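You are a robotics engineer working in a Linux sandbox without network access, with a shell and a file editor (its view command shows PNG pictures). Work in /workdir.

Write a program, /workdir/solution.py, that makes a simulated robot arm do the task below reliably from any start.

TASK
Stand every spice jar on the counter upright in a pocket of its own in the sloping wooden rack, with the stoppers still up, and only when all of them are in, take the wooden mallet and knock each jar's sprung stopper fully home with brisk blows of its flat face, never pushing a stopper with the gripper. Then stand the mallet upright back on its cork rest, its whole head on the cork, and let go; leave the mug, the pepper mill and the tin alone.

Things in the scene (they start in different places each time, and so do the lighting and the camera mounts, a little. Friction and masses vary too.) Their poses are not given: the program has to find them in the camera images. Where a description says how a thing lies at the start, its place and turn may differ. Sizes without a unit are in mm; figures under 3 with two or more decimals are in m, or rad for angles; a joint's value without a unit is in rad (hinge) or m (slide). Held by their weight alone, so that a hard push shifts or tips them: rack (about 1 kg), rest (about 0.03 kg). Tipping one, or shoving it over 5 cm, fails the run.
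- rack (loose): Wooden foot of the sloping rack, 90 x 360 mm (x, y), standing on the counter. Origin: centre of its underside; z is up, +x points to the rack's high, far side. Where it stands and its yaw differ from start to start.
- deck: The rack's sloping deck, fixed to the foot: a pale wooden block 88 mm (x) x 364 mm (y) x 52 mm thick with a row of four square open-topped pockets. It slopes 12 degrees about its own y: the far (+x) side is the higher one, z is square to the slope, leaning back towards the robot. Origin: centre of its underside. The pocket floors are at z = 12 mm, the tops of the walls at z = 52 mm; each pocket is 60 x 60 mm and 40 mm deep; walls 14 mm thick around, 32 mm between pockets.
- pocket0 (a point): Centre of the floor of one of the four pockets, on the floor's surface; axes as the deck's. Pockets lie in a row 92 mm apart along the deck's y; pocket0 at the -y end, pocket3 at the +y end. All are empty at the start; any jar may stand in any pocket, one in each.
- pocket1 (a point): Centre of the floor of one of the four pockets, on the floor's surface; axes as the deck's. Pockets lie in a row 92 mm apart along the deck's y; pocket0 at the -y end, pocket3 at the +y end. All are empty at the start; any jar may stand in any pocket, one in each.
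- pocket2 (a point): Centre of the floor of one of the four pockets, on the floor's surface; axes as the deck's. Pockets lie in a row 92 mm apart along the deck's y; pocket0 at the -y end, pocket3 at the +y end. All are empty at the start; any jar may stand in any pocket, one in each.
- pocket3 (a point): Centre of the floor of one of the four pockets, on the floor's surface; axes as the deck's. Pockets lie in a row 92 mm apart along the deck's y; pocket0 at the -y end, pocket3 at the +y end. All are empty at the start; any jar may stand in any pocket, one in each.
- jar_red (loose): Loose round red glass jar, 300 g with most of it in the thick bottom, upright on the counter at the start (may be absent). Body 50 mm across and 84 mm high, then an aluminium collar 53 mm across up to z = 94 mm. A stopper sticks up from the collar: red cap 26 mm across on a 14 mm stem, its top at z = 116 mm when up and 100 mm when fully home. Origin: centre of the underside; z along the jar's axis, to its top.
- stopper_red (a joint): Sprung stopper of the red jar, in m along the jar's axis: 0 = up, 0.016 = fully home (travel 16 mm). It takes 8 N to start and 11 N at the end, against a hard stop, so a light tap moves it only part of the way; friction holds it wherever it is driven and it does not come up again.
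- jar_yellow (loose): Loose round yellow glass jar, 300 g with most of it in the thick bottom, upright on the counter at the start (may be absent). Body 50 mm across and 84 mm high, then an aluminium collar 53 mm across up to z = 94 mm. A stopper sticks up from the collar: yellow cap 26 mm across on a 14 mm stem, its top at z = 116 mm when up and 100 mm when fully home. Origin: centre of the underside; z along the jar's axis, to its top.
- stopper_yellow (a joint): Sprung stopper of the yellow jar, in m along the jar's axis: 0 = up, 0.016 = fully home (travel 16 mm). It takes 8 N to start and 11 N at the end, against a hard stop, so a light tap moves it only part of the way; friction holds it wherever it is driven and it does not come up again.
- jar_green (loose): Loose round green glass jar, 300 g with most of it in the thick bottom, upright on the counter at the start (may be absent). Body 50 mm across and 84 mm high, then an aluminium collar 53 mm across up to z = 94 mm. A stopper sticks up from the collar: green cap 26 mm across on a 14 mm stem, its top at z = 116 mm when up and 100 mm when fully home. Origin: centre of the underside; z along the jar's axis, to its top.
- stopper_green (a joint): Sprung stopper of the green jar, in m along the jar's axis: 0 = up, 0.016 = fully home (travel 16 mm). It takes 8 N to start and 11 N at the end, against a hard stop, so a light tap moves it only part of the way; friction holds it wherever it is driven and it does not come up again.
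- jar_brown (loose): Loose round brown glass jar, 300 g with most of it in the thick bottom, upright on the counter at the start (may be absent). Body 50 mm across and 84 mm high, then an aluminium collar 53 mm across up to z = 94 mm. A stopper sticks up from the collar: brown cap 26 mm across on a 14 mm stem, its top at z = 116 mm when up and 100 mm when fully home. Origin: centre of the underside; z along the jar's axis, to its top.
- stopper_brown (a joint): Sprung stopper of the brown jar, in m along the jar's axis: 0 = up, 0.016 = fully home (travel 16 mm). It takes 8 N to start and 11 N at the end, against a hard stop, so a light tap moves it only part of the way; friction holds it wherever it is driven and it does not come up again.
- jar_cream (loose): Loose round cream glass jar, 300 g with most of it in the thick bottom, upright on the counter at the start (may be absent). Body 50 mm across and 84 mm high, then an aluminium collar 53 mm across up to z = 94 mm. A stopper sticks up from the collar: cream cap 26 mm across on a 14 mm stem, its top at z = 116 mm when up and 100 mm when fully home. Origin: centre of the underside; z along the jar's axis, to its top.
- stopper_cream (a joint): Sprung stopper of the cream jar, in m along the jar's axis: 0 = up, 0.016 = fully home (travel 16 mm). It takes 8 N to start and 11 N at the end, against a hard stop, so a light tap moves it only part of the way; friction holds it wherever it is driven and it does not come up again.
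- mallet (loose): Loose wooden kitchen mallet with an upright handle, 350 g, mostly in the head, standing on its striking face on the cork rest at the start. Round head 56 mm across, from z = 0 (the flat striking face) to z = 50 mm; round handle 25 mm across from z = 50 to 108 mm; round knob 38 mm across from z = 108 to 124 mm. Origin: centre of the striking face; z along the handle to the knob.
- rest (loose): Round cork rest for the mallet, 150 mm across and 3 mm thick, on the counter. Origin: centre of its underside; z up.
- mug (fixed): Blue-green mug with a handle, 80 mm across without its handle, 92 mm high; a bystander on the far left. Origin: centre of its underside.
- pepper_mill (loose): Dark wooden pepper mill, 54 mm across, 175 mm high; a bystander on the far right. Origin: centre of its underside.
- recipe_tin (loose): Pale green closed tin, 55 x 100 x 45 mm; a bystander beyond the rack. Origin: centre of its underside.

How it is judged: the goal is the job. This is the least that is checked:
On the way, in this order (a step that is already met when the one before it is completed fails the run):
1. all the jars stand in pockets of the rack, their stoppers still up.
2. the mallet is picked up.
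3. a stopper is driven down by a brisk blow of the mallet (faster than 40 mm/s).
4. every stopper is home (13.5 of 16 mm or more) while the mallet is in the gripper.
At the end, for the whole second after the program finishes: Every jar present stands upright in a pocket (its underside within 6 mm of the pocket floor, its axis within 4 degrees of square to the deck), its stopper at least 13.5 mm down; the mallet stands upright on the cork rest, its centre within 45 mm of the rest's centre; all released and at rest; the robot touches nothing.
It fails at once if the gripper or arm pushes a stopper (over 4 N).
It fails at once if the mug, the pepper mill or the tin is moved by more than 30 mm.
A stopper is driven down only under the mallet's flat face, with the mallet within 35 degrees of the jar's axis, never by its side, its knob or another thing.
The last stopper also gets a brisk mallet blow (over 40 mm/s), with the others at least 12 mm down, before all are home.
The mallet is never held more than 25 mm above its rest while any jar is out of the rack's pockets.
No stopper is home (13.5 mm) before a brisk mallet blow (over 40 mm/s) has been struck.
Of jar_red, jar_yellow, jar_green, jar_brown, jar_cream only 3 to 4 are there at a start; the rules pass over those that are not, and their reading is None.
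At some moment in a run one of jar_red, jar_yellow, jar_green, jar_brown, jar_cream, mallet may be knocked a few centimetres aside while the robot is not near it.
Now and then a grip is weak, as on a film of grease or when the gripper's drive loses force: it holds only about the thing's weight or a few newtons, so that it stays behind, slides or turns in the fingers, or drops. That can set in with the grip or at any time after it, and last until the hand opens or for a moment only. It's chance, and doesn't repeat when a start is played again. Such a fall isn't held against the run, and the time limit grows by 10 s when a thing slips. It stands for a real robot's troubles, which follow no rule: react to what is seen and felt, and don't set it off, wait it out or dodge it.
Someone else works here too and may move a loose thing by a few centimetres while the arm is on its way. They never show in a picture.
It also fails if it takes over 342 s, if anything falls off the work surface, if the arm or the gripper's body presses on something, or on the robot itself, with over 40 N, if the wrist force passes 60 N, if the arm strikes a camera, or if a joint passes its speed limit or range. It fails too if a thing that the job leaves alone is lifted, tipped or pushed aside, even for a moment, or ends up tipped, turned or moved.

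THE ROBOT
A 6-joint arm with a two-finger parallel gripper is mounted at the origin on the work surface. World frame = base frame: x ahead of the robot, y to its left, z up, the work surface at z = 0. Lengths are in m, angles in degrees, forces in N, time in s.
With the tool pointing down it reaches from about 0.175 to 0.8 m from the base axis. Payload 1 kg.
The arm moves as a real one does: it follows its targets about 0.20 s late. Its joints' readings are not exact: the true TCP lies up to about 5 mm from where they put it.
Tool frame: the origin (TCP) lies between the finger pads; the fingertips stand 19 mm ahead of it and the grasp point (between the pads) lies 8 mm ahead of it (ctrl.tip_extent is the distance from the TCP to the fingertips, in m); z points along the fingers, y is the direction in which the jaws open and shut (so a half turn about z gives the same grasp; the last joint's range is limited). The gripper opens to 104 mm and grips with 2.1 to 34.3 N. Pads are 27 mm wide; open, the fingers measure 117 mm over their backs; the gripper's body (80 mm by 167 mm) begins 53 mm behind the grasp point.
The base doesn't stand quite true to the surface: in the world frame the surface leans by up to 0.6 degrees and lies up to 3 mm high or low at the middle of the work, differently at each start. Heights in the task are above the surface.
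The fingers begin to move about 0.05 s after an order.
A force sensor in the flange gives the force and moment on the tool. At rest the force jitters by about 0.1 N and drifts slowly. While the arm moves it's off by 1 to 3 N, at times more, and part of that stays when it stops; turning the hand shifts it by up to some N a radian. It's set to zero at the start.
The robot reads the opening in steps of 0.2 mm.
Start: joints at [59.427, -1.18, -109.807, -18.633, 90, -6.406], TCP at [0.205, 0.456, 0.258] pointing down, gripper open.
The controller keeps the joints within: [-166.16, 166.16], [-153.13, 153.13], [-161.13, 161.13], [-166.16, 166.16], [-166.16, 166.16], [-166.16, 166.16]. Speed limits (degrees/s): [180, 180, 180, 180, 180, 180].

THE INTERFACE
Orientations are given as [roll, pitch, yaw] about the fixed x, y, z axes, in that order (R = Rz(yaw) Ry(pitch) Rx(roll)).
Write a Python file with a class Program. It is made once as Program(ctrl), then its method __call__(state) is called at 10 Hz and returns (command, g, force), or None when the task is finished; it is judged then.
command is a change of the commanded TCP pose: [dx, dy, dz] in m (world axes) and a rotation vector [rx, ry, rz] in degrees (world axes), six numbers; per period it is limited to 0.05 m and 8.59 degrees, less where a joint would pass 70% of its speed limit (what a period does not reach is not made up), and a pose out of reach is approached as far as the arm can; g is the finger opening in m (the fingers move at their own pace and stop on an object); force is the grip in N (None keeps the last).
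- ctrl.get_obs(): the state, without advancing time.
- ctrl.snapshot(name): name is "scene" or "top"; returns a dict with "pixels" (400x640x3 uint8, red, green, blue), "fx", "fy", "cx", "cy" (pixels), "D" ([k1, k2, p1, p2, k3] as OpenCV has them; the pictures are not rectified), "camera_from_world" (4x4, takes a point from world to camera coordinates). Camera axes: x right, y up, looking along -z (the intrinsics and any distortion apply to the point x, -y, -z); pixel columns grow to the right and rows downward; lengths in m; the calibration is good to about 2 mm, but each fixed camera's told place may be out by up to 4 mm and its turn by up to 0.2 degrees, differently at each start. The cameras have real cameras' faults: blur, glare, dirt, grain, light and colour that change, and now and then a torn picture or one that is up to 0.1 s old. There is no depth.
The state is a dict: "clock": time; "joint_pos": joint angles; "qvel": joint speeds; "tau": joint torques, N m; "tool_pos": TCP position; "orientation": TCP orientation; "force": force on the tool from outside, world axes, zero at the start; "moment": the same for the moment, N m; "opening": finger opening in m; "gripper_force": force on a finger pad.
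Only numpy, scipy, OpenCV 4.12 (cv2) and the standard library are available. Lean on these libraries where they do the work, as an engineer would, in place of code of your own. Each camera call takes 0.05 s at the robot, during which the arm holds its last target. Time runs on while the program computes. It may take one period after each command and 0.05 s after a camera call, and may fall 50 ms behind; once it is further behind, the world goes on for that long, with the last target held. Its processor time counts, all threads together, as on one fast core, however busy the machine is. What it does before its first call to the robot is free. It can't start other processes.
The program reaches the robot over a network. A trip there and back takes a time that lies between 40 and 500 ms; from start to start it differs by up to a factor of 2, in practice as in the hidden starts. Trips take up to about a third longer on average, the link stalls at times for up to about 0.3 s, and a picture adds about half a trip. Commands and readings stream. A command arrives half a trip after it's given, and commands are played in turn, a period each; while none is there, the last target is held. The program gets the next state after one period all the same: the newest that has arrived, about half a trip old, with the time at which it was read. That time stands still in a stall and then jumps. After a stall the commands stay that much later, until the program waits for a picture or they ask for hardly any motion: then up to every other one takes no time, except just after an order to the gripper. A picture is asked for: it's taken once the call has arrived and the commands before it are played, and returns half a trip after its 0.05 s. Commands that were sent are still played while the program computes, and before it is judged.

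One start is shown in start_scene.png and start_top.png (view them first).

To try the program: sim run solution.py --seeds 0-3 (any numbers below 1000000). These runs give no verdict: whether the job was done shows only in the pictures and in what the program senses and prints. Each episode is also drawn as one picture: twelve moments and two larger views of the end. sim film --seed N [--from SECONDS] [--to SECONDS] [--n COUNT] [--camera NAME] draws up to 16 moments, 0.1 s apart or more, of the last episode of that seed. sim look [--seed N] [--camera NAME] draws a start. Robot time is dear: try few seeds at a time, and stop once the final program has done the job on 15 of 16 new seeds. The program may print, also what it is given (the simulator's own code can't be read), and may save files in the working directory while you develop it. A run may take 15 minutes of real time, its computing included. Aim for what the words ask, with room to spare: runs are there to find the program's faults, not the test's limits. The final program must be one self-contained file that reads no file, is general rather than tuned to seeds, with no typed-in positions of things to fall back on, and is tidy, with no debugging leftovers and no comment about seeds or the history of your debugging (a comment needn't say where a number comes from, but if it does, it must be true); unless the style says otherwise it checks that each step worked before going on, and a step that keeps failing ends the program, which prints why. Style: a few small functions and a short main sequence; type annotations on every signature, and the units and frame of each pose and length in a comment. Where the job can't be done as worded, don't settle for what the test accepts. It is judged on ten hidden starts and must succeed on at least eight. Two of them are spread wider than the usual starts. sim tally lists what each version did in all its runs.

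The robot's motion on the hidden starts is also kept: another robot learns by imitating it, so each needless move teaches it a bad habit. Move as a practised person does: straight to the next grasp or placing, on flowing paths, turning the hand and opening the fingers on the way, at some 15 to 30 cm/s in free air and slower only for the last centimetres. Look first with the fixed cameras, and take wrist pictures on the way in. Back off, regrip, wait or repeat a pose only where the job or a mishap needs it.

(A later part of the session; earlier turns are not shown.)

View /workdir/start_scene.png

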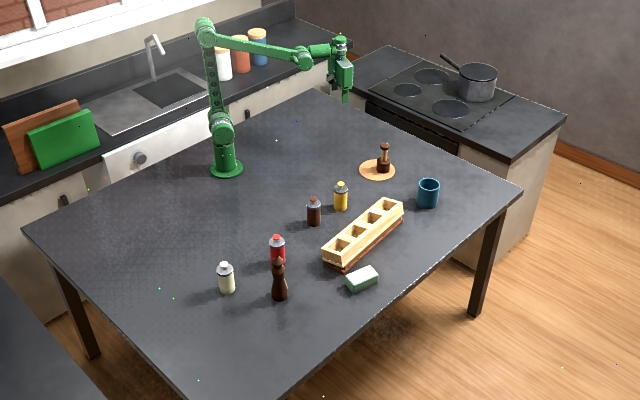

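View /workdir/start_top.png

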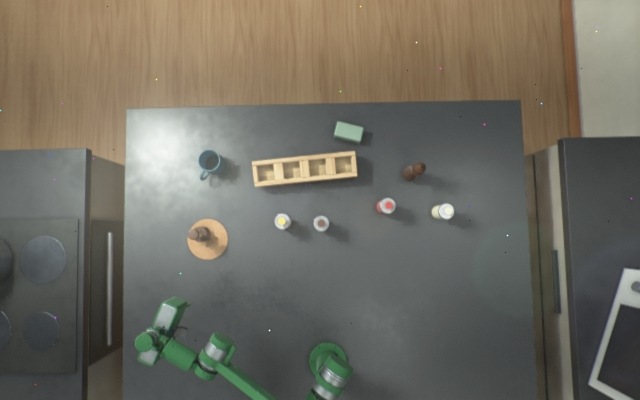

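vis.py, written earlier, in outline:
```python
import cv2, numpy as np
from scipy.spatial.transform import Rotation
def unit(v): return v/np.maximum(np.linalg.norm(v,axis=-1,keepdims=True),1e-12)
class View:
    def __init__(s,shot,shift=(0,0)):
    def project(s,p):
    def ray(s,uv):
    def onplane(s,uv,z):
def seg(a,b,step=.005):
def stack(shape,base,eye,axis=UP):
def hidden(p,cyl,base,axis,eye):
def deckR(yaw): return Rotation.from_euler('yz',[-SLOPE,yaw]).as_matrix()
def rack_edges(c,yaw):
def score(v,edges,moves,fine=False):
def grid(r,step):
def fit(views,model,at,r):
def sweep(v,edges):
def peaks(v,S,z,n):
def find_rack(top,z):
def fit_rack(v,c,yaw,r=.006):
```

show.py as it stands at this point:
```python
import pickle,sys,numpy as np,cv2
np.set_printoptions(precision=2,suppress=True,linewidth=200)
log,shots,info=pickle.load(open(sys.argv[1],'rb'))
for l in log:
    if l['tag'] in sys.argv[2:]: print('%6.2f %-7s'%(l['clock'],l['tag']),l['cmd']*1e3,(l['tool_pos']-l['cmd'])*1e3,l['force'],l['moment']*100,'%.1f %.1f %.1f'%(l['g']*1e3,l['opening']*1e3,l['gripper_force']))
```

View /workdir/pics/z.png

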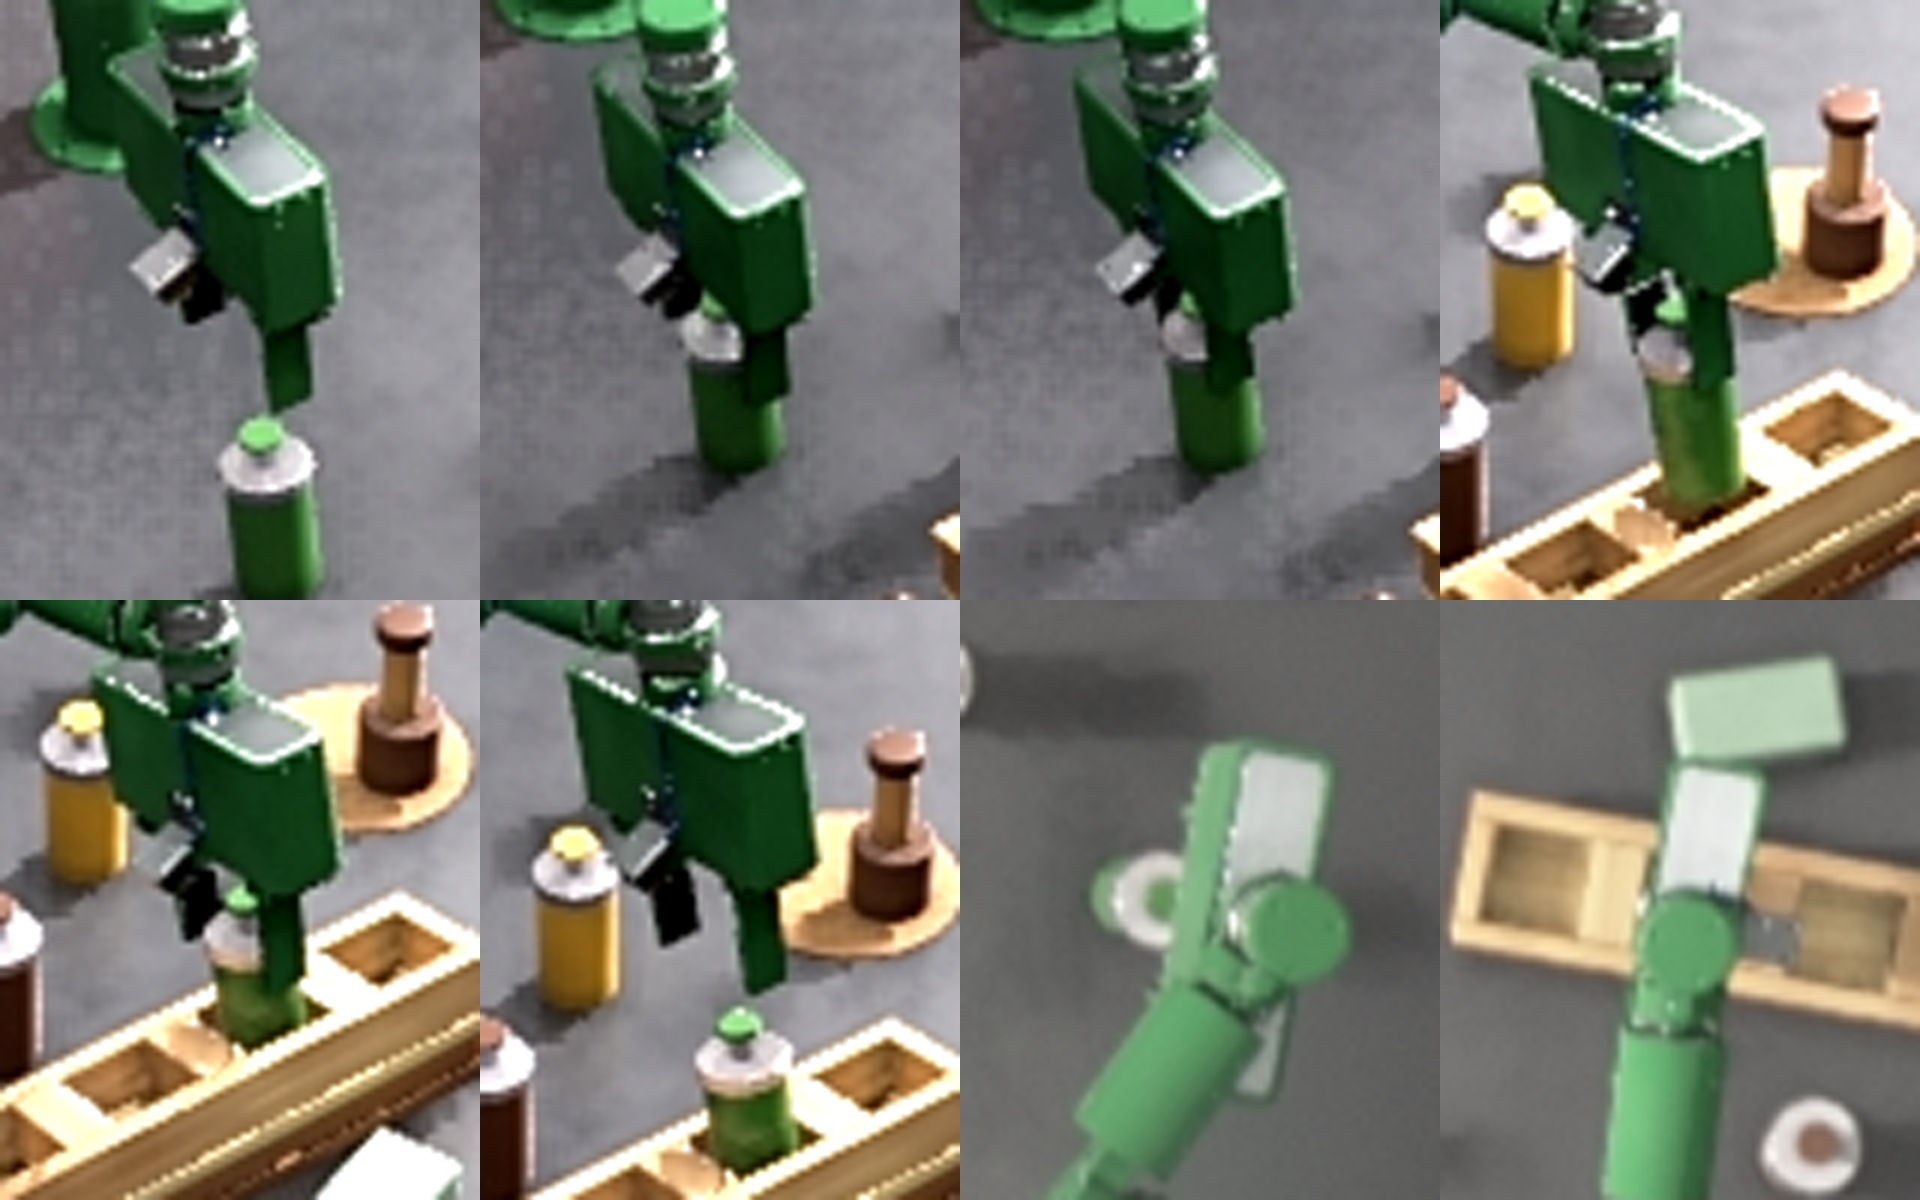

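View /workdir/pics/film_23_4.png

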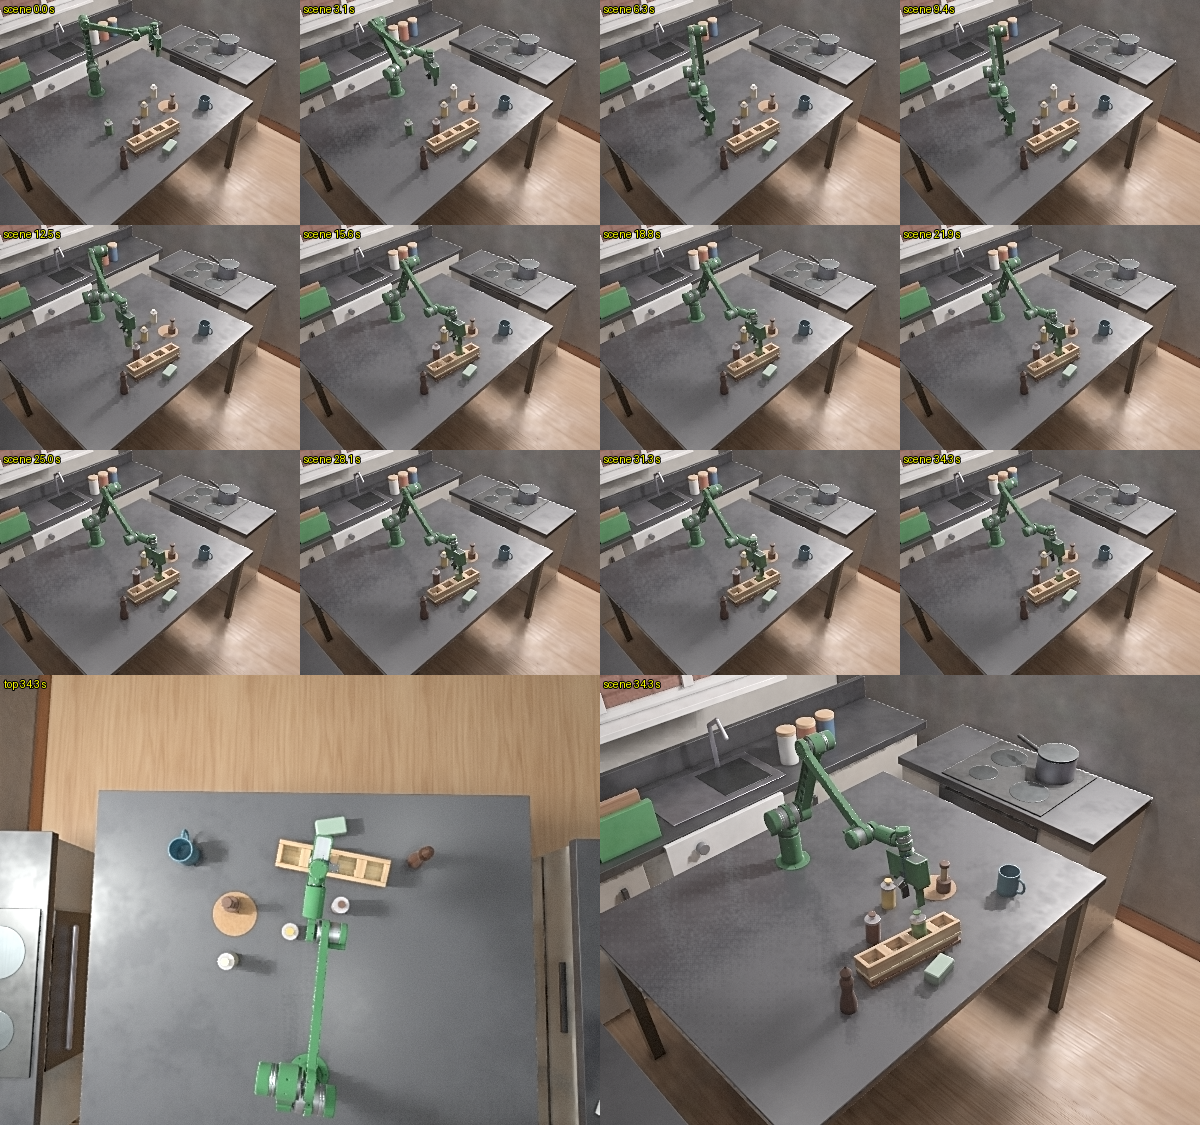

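```bash
cd /workdir; cat > t2.py <<'E'
from vis import *
import pickle
log,shots,info=pickle.load(open('data/e1799217481779608.pkl','rb'))
def pose(st): return st['tool_pos'],Rotation.from_euler('xyz',st['orientation'],degrees=True).as_matrix()
# rectify both cameras onto tool planes
a=np.arange(-.13,.13,.0008);X,Y=np.meshgrid(a,a)
def rect(shot,st,h):
    p,R=pose(st);v=View(shot);P=np.stack([X,Y,0*X-h],-1)@R.T+p
    return cv2.remap(shot['pixels'],v.project(P).astype('f4'),None,cv2.INTER_CUBIC).astype('f4')
D=[pickle.load(open(f'data/s{s}.pkl','rb')) for s in range(20)]
rows=[]
for h in(.14,.15,.16):
    r=[np.mean([rect(d[c][0],d['st'],h) for d in D],0) for c in('top','scene')]+[rect(shots[i][c],shots[i][3],h) for i in(2,4) for c in(1,2)]
    for im in r:
        for x in(-.02,0,.02): cv2.line(im,(int((x+.13)/.0008),0),(int((x+.13)/.0008),400),(255,0,0))
        for y in(-.1,-.08,0,.08,.1): cv2.line(im,(0,int((y+.13)/.0008)),(400,int((y+.13)/.0008)),(255,0,0))
    rows.append(np.hstack(r))
cv2.imwrite('pics/z.png',np.vstack(rows)[...,::-1].clip(0,255).astype('u1'))
E
python3 t2.py
```

View /workdir/pics/z.png

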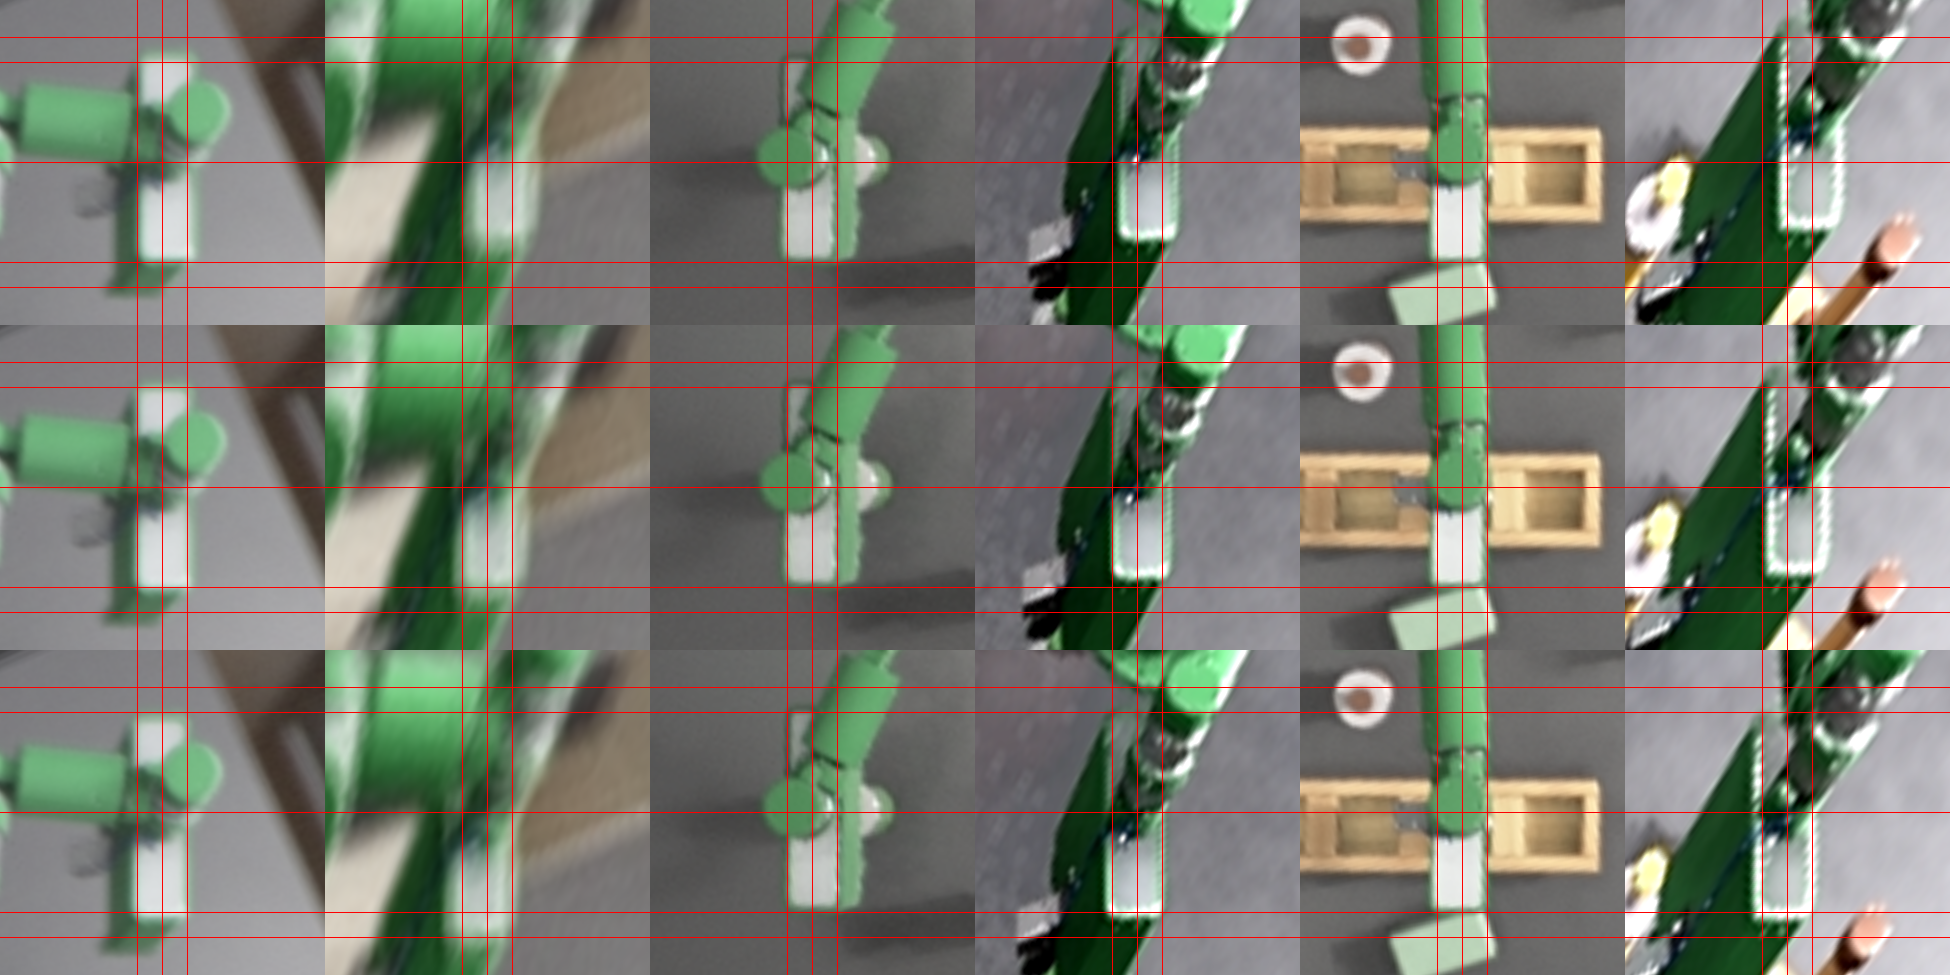

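```bash
cd /workdir; cat >> vis.py <<'E'
def plate(p,R,h=.152,w=.020,l=.080):
    e=[]
    for s in(-1,1):
        e+=[seg((-w,s*.035,-h),(-w,s*(l-.003),-h),.003),seg((w,s*.035,-h),(w,s*(l-.003),-h),.003),seg((-w+.004,s*l,-h),(w-.004,s*l,-h),.002)]
    e=np.vstack(e);return np.c_[e[:,:3]@R.T+p,e[:,3:]@R.T]
def pose(st): return st['tool_pos'],Rotation.from_euler('xyz',st['orientation'],degrees=True).as_matrix()
E
cat > t3.py <<'E'
from vis import *
import pickle
np.set_printoptions(precision=1,suppress=True,linewidth=200)
D=[pickle.load(open(f'data/s{s}.pkl','rb')) for s in range(20)]
V=[(View(d['top'][0]),View(d['scene'][0]),*pose(d['st'])) for d in D]
for w in(.018,.020,.022):
  for l in(.078,.08,.082):
    r=[fit([t],lambda a,e:plate(a,R,w=w,l=l),p,.012) for t,s,p,R in V]
    print(w,l,np.mean([x[1] for x in r]).round(3))
B=[]
for t,s,p,R in V:
    a,qa=fit([t],lambda a,e:plate(a,R),p,.012);b,qb=fit([s],lambda a,e:plate(a,R),p,.015)
    B.append(np.r_[(a-p)[:2],(b-p)[:2]]*1e3);print(B[-1],np.round(qa+qb,2)*100)
print(np.mean(B,0),np.std(B,0))
log,shots,info=pickle.load(open('data/e1799217481779608.pkl','rb'))
c,yaw,j=info['c'],info['yaw'],info['j'];Dk=deckR(yaw)
s0=View(shots[0][2]);c2,_,_=fit_rack(s0,c,yaw,.02);sh=s0.project(c2)-s0.project(c)
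for tag,a,b,st in shots:
    t,s=View(a),View(b,sh);p,R=pose(st)
    x,q=fit([t],lambda a,e:plate(a,R),p,.012);x2,q2=fit([s],lambda a,e:plate(a,R),p,.012)
    j0=p+R[:,2]*.094
    if tag in('start','hover','open'): j0=j;ax=UP
    elif tag=='away': j0=c+Dk@[0,.046,-.04]
    else: ax=-R[:,2]
    y,q3=fit([s],lambda a,e:stack(JAR,a,e,ax),j0,.015)
    print(tag,(x-p)*1e3,np.round(q,2)*100,(x2-p)*1e3,np.round(q2,2)*100,'jar',(y-j0)*1e3,np.round(q3,2)*100)
E
python3 t3.py;python3 show.py data/e1799217481779608.pkl probe | awk 'NR%2'
```

```text
0.018 0.078 0.678
0.018 0.08 0.68
0.018 0.082 0.66
0.02 0.078 0.742
0.02 0.08 0.753
0.02 0.082 0.742
0.022 0.078 0.73
0.022 0.08 0.753
0.022 0.082 0.752
[  4.5   0.5 -11.8  13.2] [80. 48.]
[-1.5  4.  12.8 -7.2] [79. 33.]
[ 5.5 -1.8  1.5 -1.2] [70. 47.]
[  1.3  -3.8   6.8 -12.2] [79. 61.]
[ 1.5 -2.8 -7.3 -1.2] [75. 49.]
[  1.3  -1.2   9.  -10. ] [79. 30.]
[ -2.3  -4.5   2.  -10.2] [61. 32.]
[-1.8 -5.  -4.   4.8] [82. 50.]
[  1.5  -2.   19.7 -17. ] [77. 49.]
[ 6.3 -0.8  6.5  8.5] [68. 45.]
[ 2.8 -2.5 11.   2.5] [74. 52.]
[ -3.8  -4.2  -0.8 -12. ] [68. 44.]
[  2.3   0.    5.  -12.5] [78. 35.]
[ 2.  -0.2 11.  -8.3] [71. 49.]
[-3.3  1.   0.5  4.5] [77. 44.]
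[-0.5  0.5 10.  -0.5] [82. 32.]
[-0.5 -4.8 11.7 -0.7] [79. 41.]
[ -4.5   1.2   8.5 -12.8] [67. 48.]
[ 1.3 -2.2 16.2 -1.8] [79. 44.]
[ 2.3  0.  -7.  -1. ] [80. 45.]
[ 0.7 -1.4  5.1 -3.8] [2.9 2.3 8.1 7.9]
start [ 1.5 -2.8  0. ] [75.] [  4.5 -12.5   0. ] [50.] jar [-1.2  1.8  0. ] [69.]
hover [-5.5  0.8  0. ] [64.] [ 0.8 -6.3  0. ] [65.] jar [-0.8  2.   0. ] [69.]
open [-5.7  0.3  0. ] [65.] [ 2.5 -5.8  0. ] [47.] jar [0.2 0.5 0. ] [38.]
closed [-6.   0.5  0. ] [65.] [ 2.8 -5.8  0. ] [44.] jar [-1.3 -2.3  0. ] [37.]
above [-5.5 -2.3  0. ] [45.] [ 3. -6.  0.] [60.] jar [ 3.2 -3.2  0. ] [34.]
in [-5.5 -0.3  0. ] [46.] [ 2.8 -5.7  0. ] [58.] jar [-18.   11.5   0. ] [20.]
released [-5.2 -0.5  0. ] [49.] [ 2.5 -6.2  0. ] [58.] jar [0.5 7.  0. ] [24.]
away [-5.8 -1.   0. ] [42.] [ 2.8 -6.5  0. ] [63.] jar [2.2 3.7 0. ] [38.]
 17.83 probe   [675.51 -19.15 146.99] [1.11 0.57 0.54] [ 1.38  0.46 -3.22] [ 4.66 24.71  2.82] 40.0 52.6 12.0
 18.36 probe   [676.28 -19.28 147.15] [0.36 0.47 0.29] [ 1.58 -0.01 -3.62] [ 3.61 24.28  1.83] 40.0 52.2 30.0
 18.56 probe   [677.05 -19.41 147.32] [0.36 0.52 0.59] [ 0.48 -0.3  -3.38] [ 3.02 26.53  0.36] 40.0 52.2 30.0
 18.76 probe   [677.83 -19.54 147.49] [0.3  0.48 0.58] [ 0.32  0.08 -3.31] [ 4.92 26.79  1.41] 40.0 52.2 30.0
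 18.96 probe   [678.6  -19.67 147.65] [0.29 0.48 0.57] [ 0.53 -0.32 -3.57] [ 3.06 27.33  0.86] 40.0 52.2 30.0
 19.16 probe   [679.37 -19.81 147.82] [0.28 0.48 0.56] [ 0.66 -0.   -3.58] [ 3.3  25.81 -0.31] 40.0 52.2 30.0
 19.36 probe   [680.14 -19.94 147.99] [0.27 0.49 0.55] [ 0.4   0.07 -3.74] [ 2.68 27.45  0.09] 40.0 52.2 30.0
 19.56 probe   [680.91 -20.07 148.15] [0.27 0.5  0.55] [ 0.8   0.39 -3.5 ] [ 6.77 25.67 -0.63] 40.0 52.2 30.0
 19.76 probe   [681.68 -20.2  148.32] [0.27 0.5  0.55] [ 0.45  0.49 -4.  ] [ 6.07 26.93 -0.54] 40.0 52.2 30.0
 19.95 probe   [678.6  -19.67 147.65] [ 4.1  -0.15  1.37] [ 0.12  1.08 -3.63] [ 6.19 27.74  2.34] 40.0 52.2 30.0
 20.16 probe   [675.13 -19.08 146.9 ] [ 8.17 -0.85  2.26] [ 0.51  0.42 -3.62] [ 5.57 25.95  1.24] 40.0 52.2 30.0
 20.36 probe   [675.13 -19.08 146.9 ] [ 4.61 -0.46  0.21] [ 0.62 -0.13 -3.7 ] [ 5.33 29.94  1.13] 40.0 52.2 30.0
 20.55 probe   [675.13 -19.08 146.9 ] [ 2.36 -0.22  0.49] [ 1.34 -0.31 -3.31] [ 4.35 23.68  1.89] 40.0 52.2 30.0
 20.76 probe   [674.35 -18.95 146.74] [ 2.62 -0.3   0.97] [ 0.92  0.06 -3.8 ] [ 5.23 24.07  0.89] 40.0 52.2 30.0
 20.96 probe   [673.58 -18.82 146.57] [ 3.06 -0.31  1.15] [ 0.56  0.14 -3.31] [ 4.48 26.18  1.3 ] 40.0 52.2 30.0
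 21.15 probe   [672.81 -18.69 146.41] [ 3.18 -0.09  1.18] [-0.24  0.12 -2.96] [ 5.8  28.41  0.97] 40.0 52.2 30.0
 21.36 probe   [672.04 -18.56 146.24] [3.18 0.02 1.2 ] [ 0.32  0.15 -3.63] [ 3.76 21.7  -1.05] 40.0 52.2 30.0
 21.56 probe   [671.27 -18.43 146.07] [ 3.55 -0.09  1.77] [ 1.53  0.2  -3.31] [-0.72 -8.36  1.13] 40.0 52.2 30.0
 21.76 probe   [675.13 -19.08 146.9 ] [-0.88  0.55  1.2 ] [ 2.59 -0.03 -2.32] [ -5.06 -29.58   1.5 ] 40.0 52.2 30.0
 21.96 probe   [675.13 -19.08 146.9 ] [-1.07  0.55  1.25] [ 2.8   0.27 -2.  ] [ -3.33 -31.59   0.35] 40.0 52.2 30.0
 22.16 probe   [675.13 -19.08 146.9 ] [-0.09  0.64  0.22] [ 1.18 -0.14 -3.48] [ 5.68 25.05  0.15] 40.0 52.2 30.0
 22.36 probe   [675.19 -18.69 146.9 ] [1.02 0.12 0.46] [ 1.16  0.65 -3.52] [ 6.95 25.11  1.34] 40.0 52.2 30.0
 22.56 probe   [675.33 -17.9  146.9 ] [ 1.3  -0.72  0.66] [ 0.64  0.46 -3.77] [ 3.99 27.37  1.22] 40.0 52.2 30.0
 22.75 probe   [675.46 -17.11 146.9 ] [ 1.39 -1.2   0.76] [ 0.56  0.36 -3.75] [ 6.41 25.52 -0.1 ] 40.0 52.2 30.0
 22.96 probe   [675.6  -16.32 146.9 ] [ 1.45 -1.21  0.84] [ 1.45 -0.21 -4.04] [ 3.7  24.39  0.99] 40.0 52.2 30.0
 23.16 probe   [675.73 -15.53 146.9 ] [ 1.48 -1.21  0.88] [ 0.48 -0.14 -3.39] [ 3.02 27.26  1.07] 40.0 52.2 30.0
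 23.36 probe   [675.13 -19.08 146.9 ] [2.21 3.13 0.87] [ 0.3  -0.39 -3.06] [ 0.71 27.07  0.47] 40.0 52.2 30.0
 23.56 probe   [675.13 -19.08 146.9 ] [2.25 3.48 0.87] [ 0.67 -0.31 -3.18] [ 2.84 25.71 -0.43] 40.0 52.2 30.0
 23.76 probe   [675.13 -19.08 146.9 ] [2.23 2.6  0.87] [ 0.16 -0.54 -3.53] [ 2.92 27.04 -0.22] 40.0 52.2 30.0
 23.96 probe   [675.06 -19.48 146.9 ] [2.26 1.04 0.87] [ 0.22 -0.19 -3.57] [ 5.61 27.99  0.37] 40.0 52.2 30.0
 24.16 probe   [674.92 -20.27 146.9 ] [ 2.09 -0.27  0.56] [ 0.76 -0.43 -3.46] [ 3.5  25.76 -0.2 ] 40.0 52.2 30.0
 24.36 probe   [674.79 -21.05 146.9 ] [1.98 1.2  0.15] [ 0.82  0.41 -4.07] [ 4.31 26.12  0.41] 40.0 52.2 30.0
 24.56 probe   [674.66 -21.84 146.9 ] [1.98 1.85 0.49] [ 0.91  0.44 -3.89] [ 5.34 26.43  1.22] 40.0 52.2 30.0
 24.76 probe   [674.52 -22.63 146.9 ] [1.98 1.81 0.76] [ 1.47  0.59 -3.6 ] [ 5.52 26.37  2.67] 40.0 52.2 30.0
 24.96 probe   [674.39 -23.42 146.9 ] [1.96 1.45 0.84] [ 0.36  0.03 -4.26] [ 5.14 27.86 -0.14] 40.0 52.2 30.0
 25.16 probe   [674.25 -24.21 146.9 ] [1.96 1.61 0.86] [ 1.1   0.44 -3.98] [ 6.43 24.24  1.61] 40.0 52.2 30.0
 25.36 probe   [674.12 -25.   146.9 ] [1.97 1.7  0.86] [ 0.48  0.06 -3.76] [ 4.65 27.13  1.1 ] 40.0 52.2 30.0
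 25.56 probe   [673.98 -25.79 146.9 ] [1.97 1.73 0.86] [ 0.81 -0.12 -4.04] [ 4.88 26.36 -0.49] 40.0 52.2 30.0
 25.75 probe   [673.85 -26.58 146.9 ] [1.98 1.77 0.87] [ 1.15  0.12 -3.7 ] [ 5.24 24.86  2.19] 40.0 52.2 30.0
 25.96 probe   [673.72 -27.36 146.9 ] [2.   2.05 0.89] [ 1.46  0.66 -3.27] [ 8.36 23.01  2.77] 40.0 52.2 30.0
 26.15 probe   [674.39 -23.42 146.9 ] [ 1.21 -1.67  0.85] [ 1.57  0.84 -3.16] [ 7.86 22.93  1.89] 40.0 52.2 30.0
 26.36 probe   [675.13 -19.08 146.9 ] [ 0.41 -6.16  0.88] [ 1.17  0.67 -3.79] [ 8.03 24.41  2.89] 40.0 52.2 30.0
 26.55 probe   [675.13 -19.08 146.9 ] [ 0.39 -5.93  0.88] [ 0.74  0.15 -3.56] [ 5.13 24.01  1.87] 40.0 52.2 30.0
 26.76 probe   [675.13 -19.08 146.9 ] [ 1.33 -1.02  1.83] [ 1.   -0.02 -3.87] [ 5.59 23.68  1.12] 40.0 52.2 30.0
 26.95 probe   [675.13 -19.08 146.9 ] [1.65 2.42 1.3 ] [ 0.03  0.2  -3.59] [ 6.44 26.9   2.26] 40.0 52.6 9.8
 27.16 probe   [675.13 -19.08 146.9 ] [1.68 1.17 0.93] [ 1.13  0.63 -3.02] [ 2.99 25.05  2.01] 40.0 52.6 10.0
```

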